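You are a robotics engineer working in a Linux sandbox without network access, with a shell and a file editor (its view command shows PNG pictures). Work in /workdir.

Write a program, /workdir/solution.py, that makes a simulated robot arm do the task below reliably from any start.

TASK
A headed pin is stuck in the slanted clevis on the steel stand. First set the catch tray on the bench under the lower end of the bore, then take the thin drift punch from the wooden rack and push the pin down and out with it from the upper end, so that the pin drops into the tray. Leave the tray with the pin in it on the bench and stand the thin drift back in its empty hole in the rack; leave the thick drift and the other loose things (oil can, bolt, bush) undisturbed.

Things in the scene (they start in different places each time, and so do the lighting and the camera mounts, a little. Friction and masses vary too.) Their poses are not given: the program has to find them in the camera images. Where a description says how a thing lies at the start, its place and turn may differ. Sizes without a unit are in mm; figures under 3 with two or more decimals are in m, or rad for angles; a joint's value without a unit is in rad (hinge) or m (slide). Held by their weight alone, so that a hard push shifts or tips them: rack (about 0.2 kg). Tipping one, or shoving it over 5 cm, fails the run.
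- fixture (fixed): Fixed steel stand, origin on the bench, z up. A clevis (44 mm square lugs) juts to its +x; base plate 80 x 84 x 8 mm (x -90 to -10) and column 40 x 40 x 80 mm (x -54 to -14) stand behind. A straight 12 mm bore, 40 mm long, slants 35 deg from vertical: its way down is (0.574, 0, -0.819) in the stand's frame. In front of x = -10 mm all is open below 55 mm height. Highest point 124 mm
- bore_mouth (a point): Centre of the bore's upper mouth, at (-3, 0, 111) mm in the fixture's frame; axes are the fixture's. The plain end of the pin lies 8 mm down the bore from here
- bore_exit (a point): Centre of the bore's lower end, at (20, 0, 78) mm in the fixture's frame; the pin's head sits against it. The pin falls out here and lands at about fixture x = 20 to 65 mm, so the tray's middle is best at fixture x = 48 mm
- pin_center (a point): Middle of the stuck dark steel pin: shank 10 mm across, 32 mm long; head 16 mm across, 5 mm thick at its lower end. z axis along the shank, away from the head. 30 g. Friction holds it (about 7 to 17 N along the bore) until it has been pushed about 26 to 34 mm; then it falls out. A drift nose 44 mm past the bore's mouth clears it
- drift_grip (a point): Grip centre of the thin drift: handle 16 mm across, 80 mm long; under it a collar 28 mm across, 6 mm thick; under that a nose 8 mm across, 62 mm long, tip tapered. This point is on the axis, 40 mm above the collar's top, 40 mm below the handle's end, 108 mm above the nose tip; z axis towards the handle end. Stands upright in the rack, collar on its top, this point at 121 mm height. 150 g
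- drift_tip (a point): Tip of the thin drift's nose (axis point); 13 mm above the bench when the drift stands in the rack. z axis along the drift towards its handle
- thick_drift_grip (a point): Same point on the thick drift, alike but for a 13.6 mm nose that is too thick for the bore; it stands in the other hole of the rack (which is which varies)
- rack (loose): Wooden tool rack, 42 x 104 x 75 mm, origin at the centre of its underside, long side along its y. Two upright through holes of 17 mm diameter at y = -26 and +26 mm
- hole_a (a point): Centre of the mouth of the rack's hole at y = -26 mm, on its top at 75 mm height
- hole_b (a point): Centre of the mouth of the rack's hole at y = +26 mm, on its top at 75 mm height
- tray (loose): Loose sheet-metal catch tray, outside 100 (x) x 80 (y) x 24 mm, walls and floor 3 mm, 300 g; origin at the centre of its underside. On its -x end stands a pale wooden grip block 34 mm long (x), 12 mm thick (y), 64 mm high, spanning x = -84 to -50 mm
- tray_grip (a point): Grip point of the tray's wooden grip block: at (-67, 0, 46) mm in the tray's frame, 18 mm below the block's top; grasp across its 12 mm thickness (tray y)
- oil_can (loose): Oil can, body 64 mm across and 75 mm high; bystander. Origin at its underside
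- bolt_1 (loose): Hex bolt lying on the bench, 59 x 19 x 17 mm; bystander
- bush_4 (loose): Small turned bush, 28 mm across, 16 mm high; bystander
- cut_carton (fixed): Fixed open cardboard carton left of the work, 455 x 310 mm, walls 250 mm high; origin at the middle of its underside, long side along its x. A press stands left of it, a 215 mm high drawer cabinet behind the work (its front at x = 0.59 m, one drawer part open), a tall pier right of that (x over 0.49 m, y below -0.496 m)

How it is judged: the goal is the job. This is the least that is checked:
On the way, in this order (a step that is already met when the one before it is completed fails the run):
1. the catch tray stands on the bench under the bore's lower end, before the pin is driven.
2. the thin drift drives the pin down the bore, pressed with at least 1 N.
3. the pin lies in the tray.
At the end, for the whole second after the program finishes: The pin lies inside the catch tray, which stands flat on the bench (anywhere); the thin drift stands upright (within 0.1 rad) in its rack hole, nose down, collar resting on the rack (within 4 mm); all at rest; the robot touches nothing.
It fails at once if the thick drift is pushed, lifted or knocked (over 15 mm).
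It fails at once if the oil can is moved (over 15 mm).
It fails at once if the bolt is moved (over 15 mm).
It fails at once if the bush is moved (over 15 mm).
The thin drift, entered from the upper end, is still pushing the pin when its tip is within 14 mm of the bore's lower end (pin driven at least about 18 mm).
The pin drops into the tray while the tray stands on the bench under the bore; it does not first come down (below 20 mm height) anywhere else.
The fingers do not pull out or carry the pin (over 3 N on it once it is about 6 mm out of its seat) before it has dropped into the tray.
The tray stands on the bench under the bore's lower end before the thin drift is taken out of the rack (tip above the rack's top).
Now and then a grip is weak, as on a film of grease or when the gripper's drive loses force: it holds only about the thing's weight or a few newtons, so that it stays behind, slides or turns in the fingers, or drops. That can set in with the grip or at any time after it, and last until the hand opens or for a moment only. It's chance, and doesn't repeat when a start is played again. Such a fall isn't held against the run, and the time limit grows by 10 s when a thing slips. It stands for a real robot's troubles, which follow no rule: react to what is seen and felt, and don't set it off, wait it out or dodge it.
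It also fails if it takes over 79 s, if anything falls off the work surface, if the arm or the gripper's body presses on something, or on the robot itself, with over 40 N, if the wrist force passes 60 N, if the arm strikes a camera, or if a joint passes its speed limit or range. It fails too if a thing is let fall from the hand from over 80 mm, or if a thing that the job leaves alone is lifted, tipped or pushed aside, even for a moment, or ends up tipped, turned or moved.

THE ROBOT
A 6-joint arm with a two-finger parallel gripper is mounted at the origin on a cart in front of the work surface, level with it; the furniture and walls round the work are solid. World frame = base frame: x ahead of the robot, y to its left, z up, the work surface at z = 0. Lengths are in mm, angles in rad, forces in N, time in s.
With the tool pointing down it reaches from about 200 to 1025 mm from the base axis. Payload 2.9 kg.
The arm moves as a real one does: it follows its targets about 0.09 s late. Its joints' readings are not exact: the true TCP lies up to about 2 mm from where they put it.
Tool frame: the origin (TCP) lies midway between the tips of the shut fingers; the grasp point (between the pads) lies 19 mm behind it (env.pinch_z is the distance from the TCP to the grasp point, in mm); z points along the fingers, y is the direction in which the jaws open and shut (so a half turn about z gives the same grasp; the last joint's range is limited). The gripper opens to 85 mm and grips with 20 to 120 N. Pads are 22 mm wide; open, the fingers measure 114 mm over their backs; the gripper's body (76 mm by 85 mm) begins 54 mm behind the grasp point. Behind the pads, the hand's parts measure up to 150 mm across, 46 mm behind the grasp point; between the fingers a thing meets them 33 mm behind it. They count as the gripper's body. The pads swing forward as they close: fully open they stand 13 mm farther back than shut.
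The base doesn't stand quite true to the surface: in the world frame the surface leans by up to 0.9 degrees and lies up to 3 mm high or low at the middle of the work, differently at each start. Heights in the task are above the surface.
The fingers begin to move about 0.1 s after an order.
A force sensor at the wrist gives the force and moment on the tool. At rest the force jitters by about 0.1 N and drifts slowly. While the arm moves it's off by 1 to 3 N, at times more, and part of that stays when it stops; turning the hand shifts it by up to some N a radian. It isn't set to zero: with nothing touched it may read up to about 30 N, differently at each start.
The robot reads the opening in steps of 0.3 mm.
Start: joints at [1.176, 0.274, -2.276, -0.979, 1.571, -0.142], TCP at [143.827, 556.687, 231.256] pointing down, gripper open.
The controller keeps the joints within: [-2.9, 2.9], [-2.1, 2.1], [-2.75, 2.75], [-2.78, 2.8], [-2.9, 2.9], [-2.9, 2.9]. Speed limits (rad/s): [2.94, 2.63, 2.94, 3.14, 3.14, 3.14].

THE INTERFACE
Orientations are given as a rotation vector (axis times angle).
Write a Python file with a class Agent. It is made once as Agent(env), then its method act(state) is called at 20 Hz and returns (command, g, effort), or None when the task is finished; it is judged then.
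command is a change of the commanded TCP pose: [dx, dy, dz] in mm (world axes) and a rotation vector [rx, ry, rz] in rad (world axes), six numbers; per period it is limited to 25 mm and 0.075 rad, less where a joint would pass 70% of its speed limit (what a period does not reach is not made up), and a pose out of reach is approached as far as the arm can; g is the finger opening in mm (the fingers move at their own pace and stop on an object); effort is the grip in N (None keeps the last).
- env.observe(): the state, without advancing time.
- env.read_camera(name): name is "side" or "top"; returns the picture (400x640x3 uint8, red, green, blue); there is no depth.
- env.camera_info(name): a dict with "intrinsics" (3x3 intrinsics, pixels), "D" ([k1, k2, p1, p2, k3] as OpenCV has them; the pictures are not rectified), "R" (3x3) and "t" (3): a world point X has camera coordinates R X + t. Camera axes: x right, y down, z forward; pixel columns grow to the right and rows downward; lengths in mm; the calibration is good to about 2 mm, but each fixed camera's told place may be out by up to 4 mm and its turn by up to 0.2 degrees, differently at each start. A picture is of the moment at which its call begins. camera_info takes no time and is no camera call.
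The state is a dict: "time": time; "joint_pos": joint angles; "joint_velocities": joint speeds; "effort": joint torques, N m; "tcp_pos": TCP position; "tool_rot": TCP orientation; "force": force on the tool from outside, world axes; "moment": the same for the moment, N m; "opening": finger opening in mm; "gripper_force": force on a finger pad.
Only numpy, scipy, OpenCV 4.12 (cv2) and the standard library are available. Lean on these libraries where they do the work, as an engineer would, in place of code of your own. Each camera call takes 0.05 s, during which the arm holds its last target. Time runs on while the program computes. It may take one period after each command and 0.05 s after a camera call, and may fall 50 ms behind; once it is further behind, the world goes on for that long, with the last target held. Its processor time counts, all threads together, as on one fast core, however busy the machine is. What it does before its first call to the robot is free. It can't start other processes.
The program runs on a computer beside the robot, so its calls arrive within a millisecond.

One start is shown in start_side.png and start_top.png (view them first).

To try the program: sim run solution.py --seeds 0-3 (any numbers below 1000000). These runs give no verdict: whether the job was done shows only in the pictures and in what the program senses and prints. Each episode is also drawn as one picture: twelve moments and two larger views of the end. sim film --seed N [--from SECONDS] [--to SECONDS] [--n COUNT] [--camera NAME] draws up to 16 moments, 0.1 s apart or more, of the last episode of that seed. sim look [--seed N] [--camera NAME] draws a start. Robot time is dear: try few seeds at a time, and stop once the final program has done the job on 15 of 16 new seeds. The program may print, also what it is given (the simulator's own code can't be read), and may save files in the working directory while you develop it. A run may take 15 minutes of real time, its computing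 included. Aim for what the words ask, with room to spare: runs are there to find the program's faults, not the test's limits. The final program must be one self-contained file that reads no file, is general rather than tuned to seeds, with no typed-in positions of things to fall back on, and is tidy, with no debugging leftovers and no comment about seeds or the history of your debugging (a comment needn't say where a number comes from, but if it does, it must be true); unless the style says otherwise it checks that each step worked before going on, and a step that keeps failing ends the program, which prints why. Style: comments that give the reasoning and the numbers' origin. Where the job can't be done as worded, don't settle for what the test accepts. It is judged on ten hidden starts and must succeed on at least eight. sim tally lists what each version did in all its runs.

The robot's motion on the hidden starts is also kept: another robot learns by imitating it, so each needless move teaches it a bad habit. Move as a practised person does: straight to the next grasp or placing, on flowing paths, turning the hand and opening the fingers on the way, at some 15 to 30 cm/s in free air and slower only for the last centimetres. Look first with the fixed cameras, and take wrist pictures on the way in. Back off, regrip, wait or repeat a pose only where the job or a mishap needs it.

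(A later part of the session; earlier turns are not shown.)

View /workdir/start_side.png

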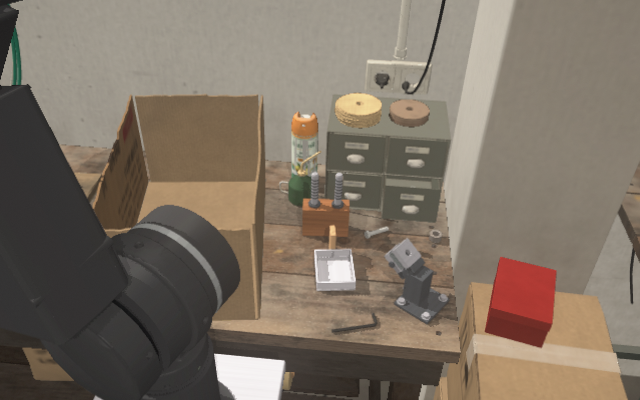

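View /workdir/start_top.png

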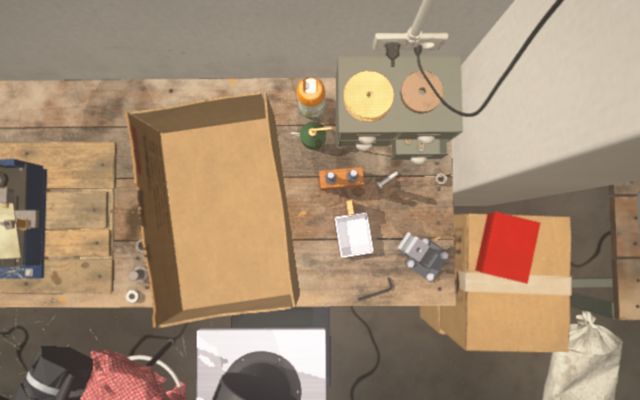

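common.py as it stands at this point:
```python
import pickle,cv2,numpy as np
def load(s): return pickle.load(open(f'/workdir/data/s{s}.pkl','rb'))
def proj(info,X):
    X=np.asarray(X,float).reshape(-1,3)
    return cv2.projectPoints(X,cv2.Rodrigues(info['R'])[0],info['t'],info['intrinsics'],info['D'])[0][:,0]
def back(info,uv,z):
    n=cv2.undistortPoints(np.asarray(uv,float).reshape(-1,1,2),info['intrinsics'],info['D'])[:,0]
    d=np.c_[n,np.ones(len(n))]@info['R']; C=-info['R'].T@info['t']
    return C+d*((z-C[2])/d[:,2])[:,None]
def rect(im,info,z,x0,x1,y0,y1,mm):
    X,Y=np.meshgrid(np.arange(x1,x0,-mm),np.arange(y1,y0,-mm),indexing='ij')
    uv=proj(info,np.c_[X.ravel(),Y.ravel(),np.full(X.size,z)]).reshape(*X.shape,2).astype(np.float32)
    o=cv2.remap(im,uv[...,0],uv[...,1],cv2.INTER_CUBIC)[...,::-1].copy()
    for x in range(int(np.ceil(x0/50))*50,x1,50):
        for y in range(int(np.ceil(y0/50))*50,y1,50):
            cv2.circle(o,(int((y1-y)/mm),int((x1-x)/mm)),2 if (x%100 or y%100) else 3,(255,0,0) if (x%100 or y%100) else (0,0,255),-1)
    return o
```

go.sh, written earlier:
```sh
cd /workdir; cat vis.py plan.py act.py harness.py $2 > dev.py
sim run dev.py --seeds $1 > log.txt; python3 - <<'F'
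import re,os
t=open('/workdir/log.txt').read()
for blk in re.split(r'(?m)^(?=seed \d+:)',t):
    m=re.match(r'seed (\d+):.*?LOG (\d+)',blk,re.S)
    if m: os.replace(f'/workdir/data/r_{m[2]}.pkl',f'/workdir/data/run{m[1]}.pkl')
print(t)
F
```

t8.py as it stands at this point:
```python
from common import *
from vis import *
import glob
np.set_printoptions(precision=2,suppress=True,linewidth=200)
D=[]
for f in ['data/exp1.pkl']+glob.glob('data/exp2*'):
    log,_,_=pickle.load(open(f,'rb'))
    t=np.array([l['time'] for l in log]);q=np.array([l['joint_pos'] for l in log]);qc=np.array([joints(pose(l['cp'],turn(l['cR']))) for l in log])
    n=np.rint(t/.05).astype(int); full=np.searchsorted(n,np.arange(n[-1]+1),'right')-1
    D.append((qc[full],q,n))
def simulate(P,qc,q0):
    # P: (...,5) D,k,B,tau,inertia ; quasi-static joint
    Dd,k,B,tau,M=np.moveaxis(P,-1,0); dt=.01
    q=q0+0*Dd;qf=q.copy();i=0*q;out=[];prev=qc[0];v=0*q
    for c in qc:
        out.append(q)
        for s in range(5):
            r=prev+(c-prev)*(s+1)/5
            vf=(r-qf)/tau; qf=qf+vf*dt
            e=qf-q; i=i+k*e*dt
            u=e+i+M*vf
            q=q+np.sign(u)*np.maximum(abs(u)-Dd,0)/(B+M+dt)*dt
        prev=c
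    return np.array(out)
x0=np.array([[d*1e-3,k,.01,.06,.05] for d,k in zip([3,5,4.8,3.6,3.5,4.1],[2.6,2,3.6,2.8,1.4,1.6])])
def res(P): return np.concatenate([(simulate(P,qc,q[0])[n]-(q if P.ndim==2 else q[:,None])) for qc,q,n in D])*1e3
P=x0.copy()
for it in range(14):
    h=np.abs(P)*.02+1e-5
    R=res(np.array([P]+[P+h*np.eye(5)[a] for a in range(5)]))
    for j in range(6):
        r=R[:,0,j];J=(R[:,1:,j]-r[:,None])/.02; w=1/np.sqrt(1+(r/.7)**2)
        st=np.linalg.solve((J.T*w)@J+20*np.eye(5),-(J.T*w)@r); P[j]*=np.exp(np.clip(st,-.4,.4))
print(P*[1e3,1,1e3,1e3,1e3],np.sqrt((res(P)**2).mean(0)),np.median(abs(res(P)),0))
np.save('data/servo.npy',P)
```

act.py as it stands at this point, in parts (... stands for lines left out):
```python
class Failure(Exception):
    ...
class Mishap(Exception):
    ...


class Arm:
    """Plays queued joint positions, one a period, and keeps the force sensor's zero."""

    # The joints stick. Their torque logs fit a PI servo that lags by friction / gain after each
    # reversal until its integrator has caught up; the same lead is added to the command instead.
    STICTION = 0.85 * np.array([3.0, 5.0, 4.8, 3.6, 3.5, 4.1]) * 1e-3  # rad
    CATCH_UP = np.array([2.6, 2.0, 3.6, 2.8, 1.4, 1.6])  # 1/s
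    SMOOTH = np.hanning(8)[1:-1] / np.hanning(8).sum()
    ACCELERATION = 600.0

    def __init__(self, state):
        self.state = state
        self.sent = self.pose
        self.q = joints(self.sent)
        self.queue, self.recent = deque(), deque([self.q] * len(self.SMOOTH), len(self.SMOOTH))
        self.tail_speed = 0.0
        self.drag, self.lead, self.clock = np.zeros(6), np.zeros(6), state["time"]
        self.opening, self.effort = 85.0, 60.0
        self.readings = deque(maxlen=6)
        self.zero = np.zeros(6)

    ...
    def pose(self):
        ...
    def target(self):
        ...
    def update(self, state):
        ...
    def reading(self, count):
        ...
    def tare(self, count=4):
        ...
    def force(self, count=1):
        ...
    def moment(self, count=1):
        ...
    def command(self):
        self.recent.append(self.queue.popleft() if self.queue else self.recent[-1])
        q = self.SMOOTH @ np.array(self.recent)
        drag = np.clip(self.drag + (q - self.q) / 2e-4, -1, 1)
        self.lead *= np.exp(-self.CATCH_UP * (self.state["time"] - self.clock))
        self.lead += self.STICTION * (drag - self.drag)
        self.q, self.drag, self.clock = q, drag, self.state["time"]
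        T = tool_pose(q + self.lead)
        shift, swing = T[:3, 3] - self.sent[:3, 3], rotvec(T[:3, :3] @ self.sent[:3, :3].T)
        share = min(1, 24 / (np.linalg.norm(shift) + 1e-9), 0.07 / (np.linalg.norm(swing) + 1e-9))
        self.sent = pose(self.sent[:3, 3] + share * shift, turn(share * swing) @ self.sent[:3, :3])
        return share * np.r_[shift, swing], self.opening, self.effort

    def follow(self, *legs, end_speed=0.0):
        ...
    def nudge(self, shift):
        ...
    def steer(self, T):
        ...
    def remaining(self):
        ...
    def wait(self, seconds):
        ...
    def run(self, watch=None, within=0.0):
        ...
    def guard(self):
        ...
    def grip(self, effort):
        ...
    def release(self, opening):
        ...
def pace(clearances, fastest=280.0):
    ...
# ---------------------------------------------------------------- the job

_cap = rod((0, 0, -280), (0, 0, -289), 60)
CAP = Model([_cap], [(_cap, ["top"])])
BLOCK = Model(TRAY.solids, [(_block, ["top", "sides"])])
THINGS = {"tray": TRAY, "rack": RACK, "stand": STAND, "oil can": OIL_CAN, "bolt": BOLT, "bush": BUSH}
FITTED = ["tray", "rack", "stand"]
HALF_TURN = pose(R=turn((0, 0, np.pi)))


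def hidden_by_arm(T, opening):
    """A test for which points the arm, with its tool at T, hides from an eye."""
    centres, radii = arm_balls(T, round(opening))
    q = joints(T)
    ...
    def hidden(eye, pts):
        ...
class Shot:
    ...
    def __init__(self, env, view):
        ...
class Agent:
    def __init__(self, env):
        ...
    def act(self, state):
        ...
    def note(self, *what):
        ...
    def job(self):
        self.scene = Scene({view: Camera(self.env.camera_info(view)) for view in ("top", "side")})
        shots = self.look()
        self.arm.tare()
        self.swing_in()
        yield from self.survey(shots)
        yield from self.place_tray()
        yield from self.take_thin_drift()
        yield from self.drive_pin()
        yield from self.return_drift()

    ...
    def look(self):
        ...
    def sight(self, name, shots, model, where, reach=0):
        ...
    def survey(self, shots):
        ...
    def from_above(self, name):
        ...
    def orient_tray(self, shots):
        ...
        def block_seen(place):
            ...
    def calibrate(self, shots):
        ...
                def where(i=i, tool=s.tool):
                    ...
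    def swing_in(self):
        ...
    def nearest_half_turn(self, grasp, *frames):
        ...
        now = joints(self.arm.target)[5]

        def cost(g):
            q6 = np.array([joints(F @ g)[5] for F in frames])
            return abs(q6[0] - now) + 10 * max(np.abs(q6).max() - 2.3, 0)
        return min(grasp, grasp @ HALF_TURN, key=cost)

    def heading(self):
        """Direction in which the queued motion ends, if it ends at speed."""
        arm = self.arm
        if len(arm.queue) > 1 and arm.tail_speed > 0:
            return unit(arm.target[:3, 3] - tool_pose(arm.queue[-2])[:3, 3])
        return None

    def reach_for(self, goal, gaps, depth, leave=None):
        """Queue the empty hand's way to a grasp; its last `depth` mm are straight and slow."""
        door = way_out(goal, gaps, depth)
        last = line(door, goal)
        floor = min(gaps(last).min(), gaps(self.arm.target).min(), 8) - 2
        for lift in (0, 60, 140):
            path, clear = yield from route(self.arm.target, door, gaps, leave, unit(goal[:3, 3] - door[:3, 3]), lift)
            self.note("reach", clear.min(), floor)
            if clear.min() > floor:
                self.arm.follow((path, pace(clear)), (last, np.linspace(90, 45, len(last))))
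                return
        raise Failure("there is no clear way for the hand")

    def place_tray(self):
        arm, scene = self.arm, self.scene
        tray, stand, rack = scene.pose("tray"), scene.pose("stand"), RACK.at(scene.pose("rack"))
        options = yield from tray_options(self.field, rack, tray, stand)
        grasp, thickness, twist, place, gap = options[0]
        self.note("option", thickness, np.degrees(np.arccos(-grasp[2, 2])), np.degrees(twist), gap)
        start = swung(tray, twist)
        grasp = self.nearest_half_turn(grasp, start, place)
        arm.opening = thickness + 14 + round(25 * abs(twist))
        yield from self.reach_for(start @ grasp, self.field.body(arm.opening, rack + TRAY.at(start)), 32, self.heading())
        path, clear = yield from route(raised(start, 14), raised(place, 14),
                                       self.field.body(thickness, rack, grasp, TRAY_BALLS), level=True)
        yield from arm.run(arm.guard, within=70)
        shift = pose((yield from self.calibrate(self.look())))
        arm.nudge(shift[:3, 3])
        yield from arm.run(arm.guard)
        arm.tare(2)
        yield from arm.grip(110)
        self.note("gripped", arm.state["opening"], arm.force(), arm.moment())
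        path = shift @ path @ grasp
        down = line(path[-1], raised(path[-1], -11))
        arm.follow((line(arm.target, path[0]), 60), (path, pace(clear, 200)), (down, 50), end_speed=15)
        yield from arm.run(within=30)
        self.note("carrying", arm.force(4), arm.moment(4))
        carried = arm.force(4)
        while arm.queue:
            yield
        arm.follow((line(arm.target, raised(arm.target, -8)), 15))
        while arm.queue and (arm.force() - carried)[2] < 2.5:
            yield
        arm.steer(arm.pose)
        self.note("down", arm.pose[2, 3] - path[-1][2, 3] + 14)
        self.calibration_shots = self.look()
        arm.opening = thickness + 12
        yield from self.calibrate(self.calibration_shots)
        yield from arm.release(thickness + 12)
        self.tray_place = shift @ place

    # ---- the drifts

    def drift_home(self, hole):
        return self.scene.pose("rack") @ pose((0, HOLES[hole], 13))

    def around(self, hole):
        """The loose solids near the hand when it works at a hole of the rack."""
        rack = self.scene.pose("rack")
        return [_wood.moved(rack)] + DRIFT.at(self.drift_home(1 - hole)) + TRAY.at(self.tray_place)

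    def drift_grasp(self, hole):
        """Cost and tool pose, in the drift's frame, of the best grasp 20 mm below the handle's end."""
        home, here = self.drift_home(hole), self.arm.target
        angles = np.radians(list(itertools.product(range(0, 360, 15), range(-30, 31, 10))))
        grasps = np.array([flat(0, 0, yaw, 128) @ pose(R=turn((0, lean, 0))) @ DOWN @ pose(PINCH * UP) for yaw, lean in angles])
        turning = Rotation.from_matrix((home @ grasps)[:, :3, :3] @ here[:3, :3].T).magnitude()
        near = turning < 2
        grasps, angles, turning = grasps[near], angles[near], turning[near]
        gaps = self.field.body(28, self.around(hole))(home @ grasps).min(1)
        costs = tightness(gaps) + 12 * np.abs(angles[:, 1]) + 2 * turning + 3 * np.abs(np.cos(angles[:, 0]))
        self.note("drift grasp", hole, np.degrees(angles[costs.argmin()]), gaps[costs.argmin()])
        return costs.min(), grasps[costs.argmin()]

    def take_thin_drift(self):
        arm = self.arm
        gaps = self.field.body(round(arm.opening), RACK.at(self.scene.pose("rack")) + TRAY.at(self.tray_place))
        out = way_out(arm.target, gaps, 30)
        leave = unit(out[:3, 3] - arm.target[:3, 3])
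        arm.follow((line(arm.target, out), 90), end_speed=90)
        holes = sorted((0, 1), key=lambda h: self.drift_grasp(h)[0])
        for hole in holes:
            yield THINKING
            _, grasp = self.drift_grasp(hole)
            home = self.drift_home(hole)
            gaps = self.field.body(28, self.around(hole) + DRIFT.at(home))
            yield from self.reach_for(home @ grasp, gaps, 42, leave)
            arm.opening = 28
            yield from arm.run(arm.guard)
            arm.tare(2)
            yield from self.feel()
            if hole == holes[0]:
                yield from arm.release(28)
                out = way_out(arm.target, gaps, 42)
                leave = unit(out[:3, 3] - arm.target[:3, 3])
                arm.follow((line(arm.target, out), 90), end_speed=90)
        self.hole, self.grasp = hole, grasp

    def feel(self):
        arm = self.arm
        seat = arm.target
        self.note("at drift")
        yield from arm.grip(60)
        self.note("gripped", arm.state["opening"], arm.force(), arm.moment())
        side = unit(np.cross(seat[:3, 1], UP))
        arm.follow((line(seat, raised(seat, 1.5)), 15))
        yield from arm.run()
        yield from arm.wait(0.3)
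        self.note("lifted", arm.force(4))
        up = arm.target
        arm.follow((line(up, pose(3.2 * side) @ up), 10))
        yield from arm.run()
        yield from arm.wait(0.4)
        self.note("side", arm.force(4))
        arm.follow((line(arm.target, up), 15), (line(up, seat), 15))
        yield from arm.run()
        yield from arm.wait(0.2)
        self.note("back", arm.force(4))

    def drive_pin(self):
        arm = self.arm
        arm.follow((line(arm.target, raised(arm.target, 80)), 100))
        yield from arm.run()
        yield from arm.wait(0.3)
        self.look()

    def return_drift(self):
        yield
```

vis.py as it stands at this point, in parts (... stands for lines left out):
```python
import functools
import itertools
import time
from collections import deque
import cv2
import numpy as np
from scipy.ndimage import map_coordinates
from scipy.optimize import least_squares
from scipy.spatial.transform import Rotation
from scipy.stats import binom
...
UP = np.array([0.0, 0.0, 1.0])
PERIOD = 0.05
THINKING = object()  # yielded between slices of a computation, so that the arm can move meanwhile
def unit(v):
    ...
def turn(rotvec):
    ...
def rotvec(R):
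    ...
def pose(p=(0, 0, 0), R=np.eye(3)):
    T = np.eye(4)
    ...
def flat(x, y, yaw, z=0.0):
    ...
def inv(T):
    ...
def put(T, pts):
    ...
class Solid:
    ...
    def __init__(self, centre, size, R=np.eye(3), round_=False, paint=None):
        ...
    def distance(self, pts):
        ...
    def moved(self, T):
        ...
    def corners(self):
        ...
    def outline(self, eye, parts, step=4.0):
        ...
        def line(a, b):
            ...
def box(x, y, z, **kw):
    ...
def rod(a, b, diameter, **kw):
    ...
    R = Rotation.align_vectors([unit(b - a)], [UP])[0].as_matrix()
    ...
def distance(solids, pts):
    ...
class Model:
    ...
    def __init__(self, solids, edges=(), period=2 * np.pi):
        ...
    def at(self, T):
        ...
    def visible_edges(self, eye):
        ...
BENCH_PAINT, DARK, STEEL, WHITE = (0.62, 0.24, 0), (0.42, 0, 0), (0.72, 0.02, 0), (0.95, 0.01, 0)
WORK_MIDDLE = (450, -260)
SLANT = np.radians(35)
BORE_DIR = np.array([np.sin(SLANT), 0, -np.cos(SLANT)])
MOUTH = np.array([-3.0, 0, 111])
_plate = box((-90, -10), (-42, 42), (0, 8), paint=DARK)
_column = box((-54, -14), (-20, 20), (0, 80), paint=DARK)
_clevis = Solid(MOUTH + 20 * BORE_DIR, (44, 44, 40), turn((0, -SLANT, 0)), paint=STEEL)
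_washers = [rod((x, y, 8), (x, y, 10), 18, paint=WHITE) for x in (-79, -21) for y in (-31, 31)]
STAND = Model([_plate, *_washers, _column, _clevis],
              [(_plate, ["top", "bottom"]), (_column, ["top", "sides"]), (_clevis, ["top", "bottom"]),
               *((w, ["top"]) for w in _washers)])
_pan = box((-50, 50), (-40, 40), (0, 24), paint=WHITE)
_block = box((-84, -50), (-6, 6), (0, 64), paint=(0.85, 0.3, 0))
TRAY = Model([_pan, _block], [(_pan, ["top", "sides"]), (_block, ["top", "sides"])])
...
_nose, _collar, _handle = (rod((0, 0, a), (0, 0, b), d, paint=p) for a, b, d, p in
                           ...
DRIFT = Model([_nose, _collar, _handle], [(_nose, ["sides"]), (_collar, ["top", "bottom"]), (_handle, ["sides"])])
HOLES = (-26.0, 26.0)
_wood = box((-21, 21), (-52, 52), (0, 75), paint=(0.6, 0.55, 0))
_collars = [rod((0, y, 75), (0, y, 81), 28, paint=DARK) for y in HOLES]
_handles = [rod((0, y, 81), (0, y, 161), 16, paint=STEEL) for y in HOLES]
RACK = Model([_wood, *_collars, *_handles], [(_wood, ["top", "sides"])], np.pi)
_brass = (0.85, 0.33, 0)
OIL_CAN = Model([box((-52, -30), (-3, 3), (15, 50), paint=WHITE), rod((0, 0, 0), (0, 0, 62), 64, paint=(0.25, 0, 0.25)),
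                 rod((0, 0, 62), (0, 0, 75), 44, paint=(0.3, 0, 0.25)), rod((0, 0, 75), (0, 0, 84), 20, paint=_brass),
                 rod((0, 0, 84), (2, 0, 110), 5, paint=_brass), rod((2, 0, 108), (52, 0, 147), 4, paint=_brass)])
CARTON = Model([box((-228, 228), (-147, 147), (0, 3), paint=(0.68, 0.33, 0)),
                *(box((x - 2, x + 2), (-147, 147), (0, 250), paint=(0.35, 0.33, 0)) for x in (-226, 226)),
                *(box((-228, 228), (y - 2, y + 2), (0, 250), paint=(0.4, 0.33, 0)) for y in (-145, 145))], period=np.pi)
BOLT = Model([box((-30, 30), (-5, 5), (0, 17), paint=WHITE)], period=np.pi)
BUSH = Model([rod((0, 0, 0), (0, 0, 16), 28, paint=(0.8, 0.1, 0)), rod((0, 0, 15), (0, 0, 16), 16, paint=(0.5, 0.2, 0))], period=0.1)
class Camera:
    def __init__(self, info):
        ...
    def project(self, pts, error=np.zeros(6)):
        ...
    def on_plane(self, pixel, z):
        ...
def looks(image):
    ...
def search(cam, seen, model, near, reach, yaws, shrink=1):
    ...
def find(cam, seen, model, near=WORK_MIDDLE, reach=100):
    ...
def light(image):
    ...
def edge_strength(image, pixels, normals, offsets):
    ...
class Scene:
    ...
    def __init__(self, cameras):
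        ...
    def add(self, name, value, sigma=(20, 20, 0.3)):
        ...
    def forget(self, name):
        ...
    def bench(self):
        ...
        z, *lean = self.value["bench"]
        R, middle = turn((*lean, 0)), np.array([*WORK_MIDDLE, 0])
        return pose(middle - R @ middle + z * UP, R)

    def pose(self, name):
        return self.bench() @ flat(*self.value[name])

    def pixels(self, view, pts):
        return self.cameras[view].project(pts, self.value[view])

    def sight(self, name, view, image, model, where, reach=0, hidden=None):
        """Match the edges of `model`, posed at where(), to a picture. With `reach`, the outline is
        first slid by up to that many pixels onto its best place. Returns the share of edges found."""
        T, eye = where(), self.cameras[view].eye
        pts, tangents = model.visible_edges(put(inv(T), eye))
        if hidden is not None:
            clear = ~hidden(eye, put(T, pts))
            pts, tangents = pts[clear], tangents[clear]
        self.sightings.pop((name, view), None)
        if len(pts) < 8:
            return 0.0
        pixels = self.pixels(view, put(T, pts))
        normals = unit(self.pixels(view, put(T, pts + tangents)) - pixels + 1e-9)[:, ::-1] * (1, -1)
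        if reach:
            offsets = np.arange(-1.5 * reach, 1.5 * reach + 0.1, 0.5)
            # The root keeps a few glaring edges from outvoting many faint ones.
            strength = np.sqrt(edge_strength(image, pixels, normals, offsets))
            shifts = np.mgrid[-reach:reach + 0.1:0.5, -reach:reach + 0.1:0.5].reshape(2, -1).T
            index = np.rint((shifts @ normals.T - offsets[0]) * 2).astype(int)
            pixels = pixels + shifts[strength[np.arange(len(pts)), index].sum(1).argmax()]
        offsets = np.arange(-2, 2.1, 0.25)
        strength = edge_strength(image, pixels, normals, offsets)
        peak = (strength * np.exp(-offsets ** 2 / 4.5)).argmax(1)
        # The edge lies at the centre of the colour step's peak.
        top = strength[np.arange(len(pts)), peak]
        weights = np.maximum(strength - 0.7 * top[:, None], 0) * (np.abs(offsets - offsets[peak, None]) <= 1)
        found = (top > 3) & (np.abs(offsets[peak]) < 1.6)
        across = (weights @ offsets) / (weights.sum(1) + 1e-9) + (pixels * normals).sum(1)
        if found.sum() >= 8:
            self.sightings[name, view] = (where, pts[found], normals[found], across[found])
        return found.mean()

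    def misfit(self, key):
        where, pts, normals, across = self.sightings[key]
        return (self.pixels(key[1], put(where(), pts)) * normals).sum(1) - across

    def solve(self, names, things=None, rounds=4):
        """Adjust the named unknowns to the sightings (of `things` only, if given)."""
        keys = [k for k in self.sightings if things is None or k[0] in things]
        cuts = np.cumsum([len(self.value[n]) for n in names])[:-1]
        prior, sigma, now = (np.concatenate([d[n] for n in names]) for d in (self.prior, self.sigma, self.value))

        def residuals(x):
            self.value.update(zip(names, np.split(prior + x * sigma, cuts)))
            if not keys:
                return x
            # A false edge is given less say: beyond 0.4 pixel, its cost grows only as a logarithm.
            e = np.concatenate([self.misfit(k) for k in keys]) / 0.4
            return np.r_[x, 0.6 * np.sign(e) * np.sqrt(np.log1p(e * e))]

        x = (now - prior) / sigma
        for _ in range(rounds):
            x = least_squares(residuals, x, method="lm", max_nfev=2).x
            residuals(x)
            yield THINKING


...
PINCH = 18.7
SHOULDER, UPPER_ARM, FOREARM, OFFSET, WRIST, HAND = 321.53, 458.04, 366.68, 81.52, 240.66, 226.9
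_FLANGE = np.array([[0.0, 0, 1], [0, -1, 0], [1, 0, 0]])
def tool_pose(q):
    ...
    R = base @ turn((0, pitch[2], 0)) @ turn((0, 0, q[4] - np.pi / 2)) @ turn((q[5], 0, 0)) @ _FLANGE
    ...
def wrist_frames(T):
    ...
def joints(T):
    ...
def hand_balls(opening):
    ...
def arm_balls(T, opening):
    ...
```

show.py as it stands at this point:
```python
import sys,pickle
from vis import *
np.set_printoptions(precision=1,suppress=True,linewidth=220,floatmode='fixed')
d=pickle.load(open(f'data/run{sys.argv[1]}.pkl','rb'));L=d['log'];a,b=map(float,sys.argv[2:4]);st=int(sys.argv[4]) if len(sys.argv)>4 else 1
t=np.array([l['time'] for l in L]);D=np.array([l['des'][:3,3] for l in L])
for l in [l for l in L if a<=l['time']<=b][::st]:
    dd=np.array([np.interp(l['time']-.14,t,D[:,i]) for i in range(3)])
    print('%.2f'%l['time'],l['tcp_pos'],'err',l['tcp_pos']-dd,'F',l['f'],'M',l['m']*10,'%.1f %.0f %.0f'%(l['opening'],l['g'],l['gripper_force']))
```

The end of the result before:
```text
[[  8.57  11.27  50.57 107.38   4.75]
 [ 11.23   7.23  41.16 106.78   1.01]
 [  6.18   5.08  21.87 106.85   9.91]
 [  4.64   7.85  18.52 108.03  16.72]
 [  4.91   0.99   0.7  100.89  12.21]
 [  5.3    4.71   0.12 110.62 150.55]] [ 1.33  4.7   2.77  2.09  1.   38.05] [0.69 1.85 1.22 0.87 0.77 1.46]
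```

```bash
cd /workdir; sed -i "s/+glob.glob('data\/exp2\*')//; s/range(14)/range(30)/" t8.py; python3 t8.py
python3 - <<'E'
import sys; sys.path.insert(0,'/workdir')
import os; os.chdir('/workdir')
from common import *
from vis import *
np.set_printoptions(precision=1,suppress=True,linewidth=200)
d=pickle.load(open('data/run3.pkl','rb'));L=d['log']
t=np.array([l['time'] for l in L]);Q=np.array([joints(l['des']) for l in L]);q=np.array([l['joint_pos'] for l in L])
for k in range(len(t)):
    if 10.5<t[k]<12.1 and k%2: print('%.2f'%t[k],(q[k]-np.array([np.interp(t[k]-.14,t,Q[:,j]) for j in range(6)]))*1e3,(q[k]-q[k-1])*1e3,L[k]['effort'])
E
```

```text
[[  5.65   5.22  17.83 106.75  12.56]
 [ 10.07   7.25  46.1  105.39   2.11]
 [  5.07   1.39  10.59  93.61   2.83]
 [  4.66   6.74  16.28 108.6    6.44]
 [  3.18   0.5    7.88  89.52   7.73]
 [  7.14   6.81  13.15 109.34   3.53]] [1.55 3.97 2.59 2.2  0.78 2.76] [0.89 1.4  1.51 0.93 0.34 0.89]
10.55 [  2.1 -11.1  -1.6   7.8   0.3  -2.1] [  0.2  14.9  -2.4 -16.8  -0.4   2.1] [ 11.4  -1.6  -2.7 -13.4  -2.2   1.8]
10.65 [  1.9 -10.8  -1.2   6.6  -0.   -0.8] [ -0.   12.7  -1.4 -15.3  -0.3   0.7] [  9.   20.   -5.1 -13.7  -2.3   1.9]
10.75 [ 1.8 -8.1 -0.6  3.5 -0.8  0.1] [  0.   13.2  -1.  -14.   -0.3   0.4] [  7.8  14.7  -6.9 -13.1  -2.2   1.9]
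10.85 [ 1.7 -3.7 -0.3  2.  -1.1  0.6] [  0.   12.5  -0.9 -12.   -0.1   0.3] [  7.1   1.1  -7.2 -13.2  -2.3   1.8]
10.95 [ 1.5 -0.7 -0.3  1.2 -1.3  0.8] [ -0.   10.4  -0.7 -10.2  -0.1   0.2] [  6.6  -9.   -7.3 -12.9  -2.3   1.9]
11.05 [ 1.5  0.6 -0.3  1.5 -1.4  1. ] [-0.   7.1 -0.4 -6.8 -0.   0.1] [  6.  -25.6  -7.4 -12.4  -2.3   1.9]
11.15 [ 1.4  1.2 -0.3  1.5 -1.4  1.1] [-0.   2.3 -0.1 -2.4 -0.   0. ] [  5.4 -25.3  -7.7 -12.5  -2.3   1.9]
11.25 [ 1.4  0.8 -0.2  0.8 -1.4  1.1] [-0.   0.   0.  -0.6  0.   0. ] [  4.8 -23.2  -7.8 -12.6  -2.3   1.9]
11.35 [ 1.4  0.8 -0.2  0.3 -1.3  1.2] [ 0.  -0.   0.1 -0.3  0.   0. ] [  4.1 -29.4  -7.7 -12.2  -2.2   1.9]
11.45 [ 1.4  0.8 -0.2 -0.2 -1.4  1.2] [ 0. -0.  0. -0.  0.  0.] [  3.5 -34.8  -7.7 -11.5  -2.2   1.9]
11.55 [ 1.4  0.8 -0.2 -0.3 -1.4  1.2] [ 0. -0. -0.  0.  0.  0.] [  2.9 -48.2  -7.5 -10.8  -2.2   1.9]
11.65 [ 1.4  0.6 -0.3 -0.4 -1.4  1.2] [-0.  -0.4 -0.   0.  -0.  -0. ] [   2.3 -119.3   -3.2   -1.7   -2.1    1.9]
11.75 [ 1.4 -1.7 -0.3  0.2 -1.4  1.2] [-0.  -2.1 -0.   2.  -0.   0. ] [   1.6 -101.1    9.6   -0.2   -2.1    1.9]
11.85 [ 1.4 -3.3 -0.5  1.1 -1.4  1.2] [ 0.  -1.9  0.   1.4 -0.  -0. ] [  1.  -92.4  20.3  -0.4  -2.    1.9]
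11.95 [ 1.4 -4.3 -0.6  1.1 -1.4  1.2] [-0.  -0.7  0.   0.4 -0.  -0. ] [  0.4 -90.5  24.   -0.3  -2.    1.8]
12.05 [ 1.4 -4.4 -0.6  1.3 -1.4  1.2] [ 0.   0.   0.   0.1 -0.   0. ] [ -0.3 -90.8  25.9  -0.3  -1.9   1.8]
```

```bash
cd /workdir; python3 - <<'E'
s=open('act.py').read()
a=s.index('        drag = np.clip(self.drag + (q');b=s.index('        T = tool_pose(q + self.lead)')
s=s[:a]+'''        dt, measured = self.state["time"] - self.clock, self.state["joint_pos"]
        self.past.append(q)
        # `drag` is the friction that each servo is holding, from -1 to 1. It builds up in a joint
        # that is stuck off its target, and is at its limit in one that slides.
        error = self.past[0] - measured
        wound = np.clip(self.drag + (error - self.error + self.CATCH_UP * error * dt) / self.STICTION, -1, 1)
        resting = np.ptp(self.past, axis=0) < 2e-4
        self.drag = np.where(resting & self.OBS, wound, self.drag)
        drag = np.clip(self.drag + (q - self.q) / 2e-4, -1, 1)
        self.lead *= np.exp(-self.CATCH_UP * dt)
        self.lead += self.SHARE * self.STICTION * (drag - self.drag) + self.VISCOUS * ((q - self.q) / PERIOD - self.rate)
        self.rate, self.error = (q - self.q) / PERIOD, error
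        self.q, self.drag, self.clock = q, drag, self.state["time"]
'''+s[b:]
s=s.replace("STICTION = 0.85 * np.array([3.0, 5.0, 4.8, 3.6, 3.5, 4.1]) * 1e-3  # rad","STICTION = np.array([3.0, 3.8, 4.4, 3.4, 3.5, 4.1]) * 1e-3  # rad\n    SHARE, OBS = 0.85, True\n    VISCOUS = np.array([0.008, 0.02, 0.008, 0.006, 0, 0])  # s")
s=s.replace("        self.opening, self.effort = 85.0","        self.past, self.error, self.rate = deque([self.q] * 4, 4), np.zeros(6), np.zeros(6)\n        self.opening, self.effort = 85.0")
open('act.py','w').write(s)
E
cat > x1.py <<'E'
_A2=Agent
class Agent(_A2):
    def job(s):
        s.scene = Scene({view: Camera(s.env.camera_info(view)) for view in ("top", "side")})
        arm=s.arm; s.swing_in(); arm.opening=28
        T=flat(500,-200,-1.57,250)@DOWN
        arm.follow((line(arm.target,raised(T,40)),250)); yield from arm.run()
        V=Arm.VISCOUS.copy()
        for sh,obs,vis in ((.85,True,1),(.85,True,0),(.6,True,1),(0,True,0)):
            arm.SHARE,arm.OBS,arm.VISCOUS=sh,obs,V*vis
            def mv(d,v,w):
                p0=arm.pose[:3,3]; a=arm.target; arm.follow((line(a,pose(d)@a),v)); E=[];u=unit(np.array(d,float))
                def watch():
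                    e=arm.pose[:3,3]-a[:3,3]; E.append(np.linalg.norm(e-u*(e@u)))
                yield from arm.run(watch); yield from arm.wait(w)
                print('  ',d,'moved',arm.pose[:3,3]-p0,'err',arm.pose[:3,3]-arm.target[:3,3],'lat %.1f'%max(E))
            print(sh,obs,vis)
            yield from mv((0,0,-40),55,.45)
            yield from mv((0,0,1.2),10,.15)
            yield from mv((0,3.2,0),10,.2)
            yield from mv((0,-3.2,38.8),80,.2)
            yield from mv((12,12,-25),20,.2)
            yield from mv((-12,-12,25),40,.2)
E
bash go.sh 5 x1.py
```

```text
seed 5: ran (36.5 s)
  peaks (forces smoothed over 0.04 s; joint_speed as a share of its limit): {'wrist_N': 1.01, 'joint_speed': 0.22}
  printed:
    0.85 True 1
       (0, 0, -40) moved [  3.19  -2.53 -41.52] err [0.11 0.53 0.53] lat 4.3
       (0, 0, 1.2) moved [ 0.39 -0.59  2.57] err [ 0.51 -0.06  1.91] lat 0.5
       (0, 3.2, 0) moved [-0.1  4.   0.1] err [0.41 0.74 2.  ] lat 3.7
       (0, -3.2, 38.8) moved [-0.19 -4.01 37.75] err [ 0.22 -0.07  0.96] lat 1.9
       (12, 12, -25) moved [ 11.85  12.39 -25.6 ] err [0.07 0.32 0.36] lat 0.8
       (-12, -12, 25) moved [-11.88 -12.33  25.75] err [ 0.18 -0.01  1.11] lat 1.6
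    0.85 True 0
       (0, 0, -40) moved [ -0.49   0.29 -42.05] err [-0.31  0.28 -0.94] lat 1.2
       (0, 0, 1.2) moved [ 0.88 -0.22  3.87] err [0.58 0.06 1.74] lat 0.4
       (0, 3.2, 0) moved [-0.11  4.3  -0.55] err [0.47 1.16 1.19] lat 3.1
       (0, -3.2, 38.8) moved [ 0.01 -4.3  39.37] err [0.47 0.06 1.76] lat 2.2
       (12, 12, -25) moved [ 11.58  12.29 -26.7 ] err [0.05 0.35 0.05] lat 1.3
       (-12, -12, 25) moved [-11.9  -12.49  26.53] err [ 0.15 -0.14  1.58] lat 1.7
    0.6 True 1
       (0, 0, -40) moved [ -0.28   0.17 -41.5 ] err [-0.13  0.03  0.07] lat 1.8
       (0, 0, 1.2) moved [-0.12  0.38  1.82] err [-0.25  0.41  0.7 ] lat 0.5
       (0, 3.2, 0) moved [0.69 3.72 0.58] err [0.44 0.93 1.27] lat 3.1
       (0, -3.2, 38.8) moved [-0.19 -3.86 38.21] err [0.25 0.27 0.68] lat 3.1
       (12, 12, -25) moved [ 11.8   11.99 -25.3 ] err [0.04 0.27 0.38] lat 1.5
       (-12, -12, 25) moved [-11.89 -12.25  25.55] err [0.15 0.02 0.93] lat 2.3
    0 True 0
       (0, 0, -40) moved [ -0.33   0.19 -41.31] err [-0.17  0.21 -0.38] lat 3.6
       (0, 0, 1.2) moved [-0.16  0.42 -0.05] err [-0.33  0.62 -1.63] lat 0.5
       (0, 3.2, 0) moved [0.99 2.68 2.61] err [0.67 0.1  0.98] lat 1.7
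       (0, -3.2, 38.8) moved [-0.25 -2.75 39.15] err [0.42 0.55 1.34] lat 3.3
       (12, 12, -25) moved [ 11.62  11.75 -26.18] err [0.04 0.3  0.16] lat 2.9
       (-12, -12, 25) moved [-11.99 -12.18  25.74] err [0.05 0.11 0.9 ] lat 4.0
    LOG 1799218236089532870 end 35.2
seed 5 drawn, picture: /workdir/pics/film_48_5.png
1 run
```

```bash
cd /workdir; python3 - <<'E'
s=open('act.py').read()
s=s.replace("SHARE, OBS = 0.85, True","SHARE = 0.75  # more than this overshoots on small steps").replace("resting & self.OBS","resting")
s=s.replace('''        yield from self.place_tray()
        yield from self.take_thin_drift()
        yield from self.drive_pin()
        yield from self.return_drift()
''','''        yield from self.move_tray()
        yield from self.go_to_rack()
        yield from self.take_thin_drift()
        yield from self.lift_out()
        yield from self.go_to_bore()
        yield from self.drive_pin()
        yield from self.withdraw()
        yield from self.return_drift()
''')
a=s.index('    def heading(self)')
s=s[:a]+'''    def heading(self):
        """Direction in which the queued motion ends, if it ends at speed."""
        arm = self.arm
        if len(arm.queue) > 1 and arm.tail_speed > 0:
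            return unit(arm.target[:3, 3] - tool_pose(arm.queue[-2])[:3, 3])
        return None

    def travel(self, door, goal, gaps, speeds=(90, 45)):
        """Queue a clear route to `door` and the straight, slow stretch from there to `goal`."""
        start, leave, last = self.arm.target, self.heading(), line(door, goal)
        floor = min(gaps(np.array([start, door])).min(), 8) - 2
        for lift in (0, 60, 140):
            path, clear = yield from route(start, door, gaps, leave, unit(goal[:3, 3] - door[:3, 3]), lift)
            self.note("route", lift, clear.min(), floor)
            if clear.min() > floor:
                self.arm.follow((path, pace(clear)), (last, np.linspace(*speeds, len(last))))
                return
        raise Failure("there is no clear way for the hand")

    def back_away(self, gaps, length):
        """Queue the straight way off a grasp, to be continued without a stop."""
        self.arm.follow((line(self.arm.target, way_out(self.arm.target, gaps, length)), 90), end_speed=90)

    def plan_tray(self):
        """The best grasp and place between which the tray can be carried, 14 mm above the bench."""
        tray, stand, rack = self.scene.pose("tray"), self.scene.pose("stand"), RACK.at(self.scene.pose("rack"))
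        options = yield from tray_options(self.field, rack, tray, stand)
        if not options:
            raise Failure("the tray cannot stand under the bore without moving something that is to be left alone")
        for grasp, thickness, twist, place, gap in options[:8]:
            start = swung(tray, twist)
            for lift in (0, 25):
                path, clear = yield from route(raised(start, 14), raised(place, 14),
                                               self.field.body(thickness, rack, grasp, TRAY_BALLS), lift=lift, level=True)
                self.note("option", thickness, np.degrees(np.arccos(-grasp[2, 2])), np.degrees(twist), gap, clear.min())
                if clear.min() > min(gap, 5) - 2 and gap > -3:
                    return self.nearest_half_turn(grasp, start, place), thickness, twist, place, path, clear
        raise Failure("the hand has no room to carry the tray under the bore")

    def move_tray(self):
        arm, scene = self.arm, self.scene
        grasp, thickness, twist, place, path, clear = yield from self.plan_tray()
        start = swung(scene.pose("tray"), twist)
        arm.opening = thickness + 14 + round(25 * abs(twist))
        gaps = self.field.body(arm.opening, RACK.at(scene.pose("rack")) + TRAY.at(start))
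        yield from self.travel(way_out(start @ grasp, gaps, 32), start @ grasp, gaps)
        yield from arm.run(arm.guard, within=110)
        shift = yield from self.calibrate(self.look())
        arm.nudge(shift)
        yield from arm.run(arm.guard)
        arm.tare(2)
        yield from arm.grip(40)
        self.note("gripped", arm.state["opening"], arm.force(), arm.moment())
        if abs(arm.state["opening"] - thickness) > 5:
            raise Mishap("the fingers did not close on the tray's block")
        arm.effort = 60
        floor = arm.pose[2, 3]
        path, place = pose(shift) @ path @ grasp, pose(shift) @ place
        # The sensor sits about 165 mm behind the TCP; the tray weighs 2.9 N, acting about 8 mm from its middle.
        lever = (put(inv(grasp), (-8, 0, 10)) + 165 * UP) / 1000
        weight = -2.9 * grasp[2, :3]
        full = np.r_[weight / 2.9, np.cross(lever, weight) / 0.25]

        def borne():
            """The share of the tray's weight and of its moment that the hand bears."""
            return (arm.reading(3) - arm.zero) / np.repeat((2.9, 0.25), 3) @ full / (full @ full)

        def carrying():
            if arm.pose[2, 3] > floor + 8:
                arm.guard()
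                self.note("borne", borne())
                if borne() < 0.5:
                    arm.steer(arm.pose)
                    raise Mishap("the tray slipped in the fingers")

        arm.follow((line(arm.target, path[0]), 60), (path, pace(clear, 200)), end_speed=25)
        yield from arm.run(carrying, within=12)
        # Steel on wood is stiff, so the tray is let go 1 mm short, or at the first touch, from a light grip.
        arm.effort = 25
        arm.follow((line(path[-1], raised(path[-1], -13)), 22))
        while arm.queue:
            if arm.force()[2] > -0.5:
                arm.steer(raised(arm.pose, 0.5))
            yield
        self.note("down", arm.pose[2, 3] - path[-1][2, 3] + 14, arm.force())
        yield from arm.release(thickness + 12)
        scene.forget("tray")
        scene.add("tray", scene.on_bench(place))
        self.back_away(self.field.body(arm.opening, RACK.at(scene.pose("rack")) + TRAY.at(place)), 30)

    def check_tray(self, shots):
        """Measure where the tray has come to stand, and see that it will catch the pin."""
        scene = self.scene
        planned = scene.value["tray"]
        for reach in (4, 0):
            found = self.sight("tray", shots, TRAY, functools.partial(scene.pose, "tray"), reach)
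            yield from scene.solve(["tray"], ["tray"], rounds=2)
        share, margin = scene.agreement("tray"), catch_margin(scene.pose("stand"), scene.pose("tray"))
        self.note("tray check", found, share, margin, scene.value["tray"] - planned)
        if share < 0.5 or margin < 4:
            raise Mishap("the tray does not stand under the bore")

    # ---- taking the thin drift

    def home(self, hole):
        """Pose of a drift standing in a hole of the rack."""
        return self.scene.pose("rack") @ pose((0, HOLES[hole], 13))

    def around(self, hole):
        """The loose solids, but for the drift that belongs in this hole."""
        return [_wood.moved(self.scene.pose("rack"))] + DRIFT.at(self.home(1 - hole)) + TRAY.at(self.scene.pose("tray"))

    def drift_grasp(self, hole):
        """Cost and tool pose, in the drift's frame, of the best grasp 20 mm below the handle's end:
        in line with the drift unless the carton or the cabinet is too near."""
        home, here = self.home(hole), self.arm.target
        turning = Rotation.from_matrix((home @ DRIFT_GRASPS)[:, :3, :3] @ here[:3, :3].T).magnitude()
        grasps, turning = DRIFT_GRASPS[turning < 2], turning[turning < 2]
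        gaps = self.field.body(28, self.around(hole))(home @ grasps).min(1)
        # With the jaws across the row, the hand can pass sideways from one drift to the other.
        costs = tightness(gaps) + 12 * np.arccos(-grasps[:, 2, 2].clip(-1, 1)) + 2 * turning + 3 * np.abs(grasps[:, 1, 1])
        self.note("drift grasp", hole, np.degrees(np.arccos(-grasps[costs.argmin(), 2, 2].clip(-1, 1))), gaps[costs.argmin()])
        return costs.min(), grasps[costs.argmin()]

    def go_to_drift(self, hole, grasp):
        goal = self.home(hole) @ grasp
        gaps = self.field.body(28, self.around(hole) + DRIFT.at(self.home(hole)))
        self.arm.opening = 28
        yield from self.travel(way_out(goal, gaps, 42), goal, gaps)

    def go_to_rack(self):
        """Head for the handier drift; on the way, with the arm out of the picture, check the tray."""
        arm = self.arm
        choices = []
        for hole in (0, 1):
            choices.append(self.drift_grasp(hole))
            yield THINKING
        self.hole = int(choices[1][0] < choices[0][0])
        yield from self.go_to_drift(self.hole, choices[self.hole][1])
        yield from arm.run(arm.guard, within=60)
        shots = self.look()
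        yield from self.check_tray(shots)
        arm.nudge((yield from self.calibrate(shots)))
        yield from arm.run(arm.guard)

    def cross_over(self):
        """Go from one drift to the other: sideways if the open jaws pass, else over the top."""
        arm, solids = self.arm, RACK.at(self.scene.pose("rack"))
        gaps = self.field.body(28, solids)
        self.hole = 1 - self.hole
        _, grasp = self.drift_grasp(self.hole)
        across = line(arm.target, self.home(self.hole) @ grasp)
        self.note("across", gaps(across).min())
        if gaps(across).min() > 3:
            arm.follow((across, 120))
        else:
            self.back_away(gaps, 42)
            yield from self.go_to_drift(self.hole, grasp)
        yield from arm.run(arm.guard)

    def close_on_drift(self, drift):
        """Grip a drift that lies at this pose, and note how it sits in the hand."""
        arm = self.arm
        arm.tare(2)
        yield from arm.grip(50)
        self.note("gripped", arm.state["opening"], arm.force(), arm.state["gripper_force"])
        if abs(arm.state["opening"] - 15) > 3:
            raise Mishap("the fingers did not close on the drift's handle")
        # The flat pads bring the drift's axis into the plane midway between them.
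        held = inv(arm.pose) @ drift
        axis = unit(held[:3, 2] * (1, 0, 1))
        grip_point = put(held, 128 * UP) * (1, 0, 1)
        self.held = pose(grip_point - 128 * axis, np.c_[np.cross((0, 1, 0), axis), (0, 1, 0), axis])

    def free_play(self):
        """How far the gripped drift's nose can move across its hole, up to a little over THIN_PLAY.

        The rack hides both noses from the cameras, so they can only be told apart by feel: in the
        17 mm hole the thick one has 3.4 mm of play and the thin one 9 mm. The drift is just taken
        off its collar and moved along the jaws' axis, where even a greasy grip cannot give. The light
        rack yields at 1 to 2 N, which shows best as a moment: 0.3 to 0.45 N m, against noise of 0.02."""
        arm = self.arm
        seat, start = arm.target, arm.pose[:3, 3]
        side = unit(seat[:3, 1] * (1, 1, 0))
        height, across = 0.5, 0.0
        for _ in range(16):
            arm.steer(raised(seat, height))
            yield
            if arm.pose[2, 3] - start[2] > 0.4 and arm.force(2)[2] < -0.8:
                break
            height += 0.15
        else:
            raise Mishap("the drift stayed behind in the fingers")

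        def feel(way):
            """Where the nose is, and how hard the wall ahead of it pushes back."""
            return (arm.pose[:3, 3] - start) @ side, way * arm.moment() @ np.cross(UP, side)

        free = []
        for way in (1, -1):
            for _ in range(40):
                across += way * 0.4
                height += 0.1 * (arm.force()[2] > -0.3 and height < 3)
                arm.steer(pose(across * side + height * UP) @ seat)
                yield
                place, moment = feel(way)
                self.note("feel", way, place, moment, arm.pose[2, 3] - start[2], arm.force()[2])
                if way < 0 and abs(moment) < 0.12:
                    free.append(place)
                if moment > 0.12 or (place > 1.8 if way > 0 else free and max(free) - place > THIN_PLAY):
                    break
            across = place
        if arm.state["gripper_force"] < 20:
            raise Mishap("the grip went slack")
        self.seat = raised(seat, height)
        return np.ptp(free) if free else 0.0

    def take_thin_drift(self):
        arm = self.arm
        for _ in range(4):
            yield from self.close_on_drift(self.home(self.hole))
            play = yield from self.free_play()
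            self.note("play", self.hole, play)
            if play > THIN_PLAY:
                return
            arm.follow((line(arm.target, raised(self.seat, -0.5)), 20))
            yield from arm.run()
            yield from arm.release(28)
            yield from self.cross_over()
        raise Failure("neither drift feels thin")

    # ---- driving the pin

    def holding(self):
        self.arm.guard()
        if self.arm.state["opening"] < 10:
            self.arm.steer(self.arm.pose)
            raise Mishap("the drift slipped out of the fingers")

    def with_drift(self):
        """Gaps of the hand and the held drift."""
        return self.field.body(16, self.around(self.hole), load=np.c_[put(self.held, DRIFT_BALLS[:, :3]), DRIFT_BALLS[:, 3]])

    def lift_out(self):
        """Queue the lift that takes the nose 10 mm clear of the rack."""
        arm = self.arm
        arm.effort = 100
        way = line(raised(self.seat, 5), raised(self.seat, 72))
        arm.follow((way, np.linspace(50, 130, len(way))), end_speed=130)
        yield THINKING

    def in_bore(self, depth):
        """Tool pose that puts the drift's tip this far past the mouth, along the bore."""
        return self.scene.pose("stand") @ pose(MOUTH + depth * BORE_DIR, turn((0, -SLANT, 0))) @ self.roll @ inv(self.held)

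    def go_to_bore(self):
        arm, gaps = self.arm, self.with_drift()
        best = (np.inf,)
        for angle in np.radians(np.arange(0, 360, 15)):
            self.roll = flat(0, 0, angle)
            T = np.array([self.in_bore(-20), self.in_bore(46)])
            q6 = joints(T[0])[5]
            # With the jaws' axis in the plane of the slant, the drift's weight lies on a pad and cannot swing it.
            cost = (tightness(self.field.body(16, self.around(self.hole))(T).min()) + 4 * abs(np.cos(angle))
                    + 1.5 * abs(q6 - joints(arm.target)[5]) + 20 * max(abs(q6) - 2.4, 0))
            best = min(best, (cost, angle))
        self.roll = flat(0, 0, best[1])
        self.note("roll", np.degrees(best[1]), best[0])
        yield THINKING
        yield from self.travel(self.in_bore(-45), self.in_bore(-24), gaps, (90, 50))
        yield from arm.run(self.holding)
        self.look()

    def drive_pin(self):
        arm = self.arm
        arm.follow((line(arm.target, self.in_bore(-6)), 50))
        yield from arm.run(self.holding)
        arm.tare(3)
        mouth = self.in_bore(0)
        way = self.scene.pose("stand")[:3, :3] @ BORE_DIR
        goal, aside = -6.0, np.zeros(3)
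        for _ in range(200):
            force, depth = arm.force(), (arm.pose[:3, 3] - mouth[:3, 3]) @ way
            push = -force @ way
            lateral = force + push * way
            self.note("push", depth, push, lateral, aside)
            if depth > 46 or push > 30:
                break
            size = np.linalg.norm(lateral)
            aside += lateral / (size + 1e-9) * min(0.04 * max(size - 1.5, 0), 0.4)
            goal += 0.6 if depth < 13 else 1.1
            arm.steer(pose(goal * way + aside) @ mouth)
            yield
        self.aside, self.depth = aside, goal
        self.look()

    def withdraw(self):
        arm = self.arm
        mouth = self.in_bore(0)
        way = self.scene.pose("stand")[:3, :3] @ BORE_DIR
        goal, aside, step = self.depth, self.aside, 0.0
        while goal > -8:
            force, depth = arm.force(), (arm.pose[:3, 3] - mouth[:3, 3]) @ way
            lateral = force - (force @ way) * way
            self.note("pull", depth, -force @ way, lateral, aside)
            size = np.linalg.norm(lateral)
            aside += lateral / (size + 1e-9) * min(0.04 * max(size - 1.5, 0), 0.4)
            step = min(step + 0.4, 3.0)
            goal -= step
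            arm.steer(pose(goal * way + aside) @ mouth)
            yield
        arm.follow((line(arm.target, self.in_bore(-30)), 70), end_speed=70)

    def return_drift(self):
        arm = self.arm
        home = self.home(self.hole)
        seat = self.seat
        yield from self.travel(raised(seat, 85), raised(seat, 68), self.with_drift(), (90, 50))
        yield from arm.run(self.holding)
        self.look()
        arm.tare(2)
        arm.effort = 25
        arm.follow((line(arm.target, raised(seat, 52)), 40), (line(raised(seat, 52), raised(seat, 10)), 90), (line(raised(seat, 10), seat), 25))
        while arm.queue:
            if np.linalg.norm(arm.force()) > 3:
                self.note("touch", arm.force(), arm.pose[2, 3] - seat[2, 3])
                arm.steer(raised(arm.pose, 0.5))
            yield
        yield from arm.release(28)
        arm.follow((line(arm.target, raised(arm.target, 50)), 120))
        yield from arm.run()
        self.look()
'''
s=s.replace('''HALF_TURN = pose''','''DRIFT_GRASPS = np.array([flat(0, 0, np.radians(yaw), 128) @ pose(R=turn((0, np.radians(lean), 0))) @ DOWN @ pose(PINCH * UP)
                         for yaw in range(0, 360, 15) for lean in range(-30, 31, 10)])
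DRIFT_BALLS = np.array([(0, 0, z, 4.5) for z in range(4, 60, 9)] + [(0, 0, 65, 14), (0, 0, 85, 9), (0, 0, 100, 9)])
THIN_PLAY = 5.4  # between the 3.4 and 9 mm that the two noses have in the rack's holes
HALF_TURN = pose''')
open('act.py','w').write(s)
s=open('vis.py').read()
s=s.replace('''    def pixels(self''','''    def on_bench(self, T):
        T = inv(self.bench()) @ T
        return np.array([T[0, 3], T[1, 3], np.arctan2(T[1, 0], T[0, 0])])

    def pixels(self''')
s=s.replace('''self.sightings[name, view] = (where, pts[found], normals[found], across[found])''','''self.sightings[name, view] = (where, pts[found], normals[found], across[found], len(pts))''')
s=s.replace('''        where, pts, normals, across = self''','''        where, pts, normals, across, _ = self''')
s=s.replace('''    def solve(''','''    def agreement(self, name):
        """The share of a thing's edges in view that lie within 0.7 pixel of where they should."""
        keys = [k for k in self.sightings if k[0] == name]
        return sum((np.abs(self.misfit(k)) < 0.7).sum() for k in keys) / max(sum(self.sightings[k][-1] for k in keys), 1)

    def solve(''')
open('vis.py','w').write(s)
E
sed -i "s/^QUIET = (/QUIET = ('cap', 'block', 'borne', 'feel', 'push', 'pull', /" harness.py
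cat > notes.py <<'E'
import sys,pickle,numpy as np
np.set_printoptions(precision=1,suppress=True,linewidth=220,floatmode='fixed')
d=pickle.load(open(f'data/run{sys.argv[1]}.pkl','rb'));st=int(sys.argv[3]) if len(sys.argv)>3 else 1
N=[(t,w) for t,w in d['notes'] if w[0] in sys.argv[2].split(',')][::st]
if N and len(N[0][1])==2: print([round(float(w[1]),2) for t,w in N])
else:
  for t,w in N: print('%.2f'%t,*[('%.2f'%x if isinstance(x,float) else x) for x in w[1:]])
E
bash go.sh 3,7
```

```text
seed 3: ran (16.45 s)
  peaks (forces smoothed over 0.04 s; joint_speed as a share of its limit): {'wrist_N': 19.57, 'joint_speed': 0.31}
  printed:
    2.95 option 12 10.00 0.00 9.50 12.65
    3.10 route 0 10.56 6
    5.15 shift [-2.47  2.23 -2.78] [1.02 1.03] [-3.24  0.01 -0.01]
    6.25 gripped 11.25 [ 0.23 -0.88  0.  ] [-0.2   0.02  0.06]
    8.20 down 4.91 [ 0.28 -0.43 -3.04]
    8.40 drift grasp 0 0.00 16.00
    8.45 drift grasp 1 0.00 16.00
    8.55 route 0 9.38 6
    10.45 tray check [np.float64(0.9017857142857143), np.float64(0.8154761904761905)] 0.69 18.41 [-1.55 -0.23  0.01]
    10.65 shift [-0.19 -0.19 -0.07] [1.   1.03] [-3.35  0.01 -0.01]
    11.50 gripped 14.80 [-0.03  0.39 -0.48] 48.66
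    12.40 play 1 1.42
    13.00 drift grasp 0 0.00 16.00
    13.00 across 4.16
    14.35 gripped 14.80 [ 0.34 -0.16 -2.09] 48.63
    Stopped: the drift stayed behind in the fingers
    LOG 1799218510431903853 end 15.2
seed 7: ran (9.82 s)
  peaks (forces smoothed over 0.04 s; joint_speed as a share of its limit): {'wrist_N': 60.7, 'joint_speed': 0.29}
  printed:
    2.80 option 34 30.00 0.00 11.50 14.53
    3.00 route 0 10.15 6
    5.15 shift [-0.07 -0.67 -1.85] [1.04 1.03] [-2.56  0.01 -0.  ]
    6.30 gripped 33.15 [-5.99 -1.21  6.36] [0.36 1.07 0.6 ]
    8.65 down 4.49 [-5.17 -0.96 -3.32]
    8.85 drift grasp 0 0.00 16.00
    8.90 drift grasp 1 10.00 12.87
    9.00 route 0 3.97 1.97
    Stopped: the hand met something on its way
    LOG 1799218478994993144 end 9.7
seed 3 drawn, picture: /workdir/pics/film_50_3.png
seed 7 drawn, picture: /workdir/pics/film_50_7.png
2 run
```

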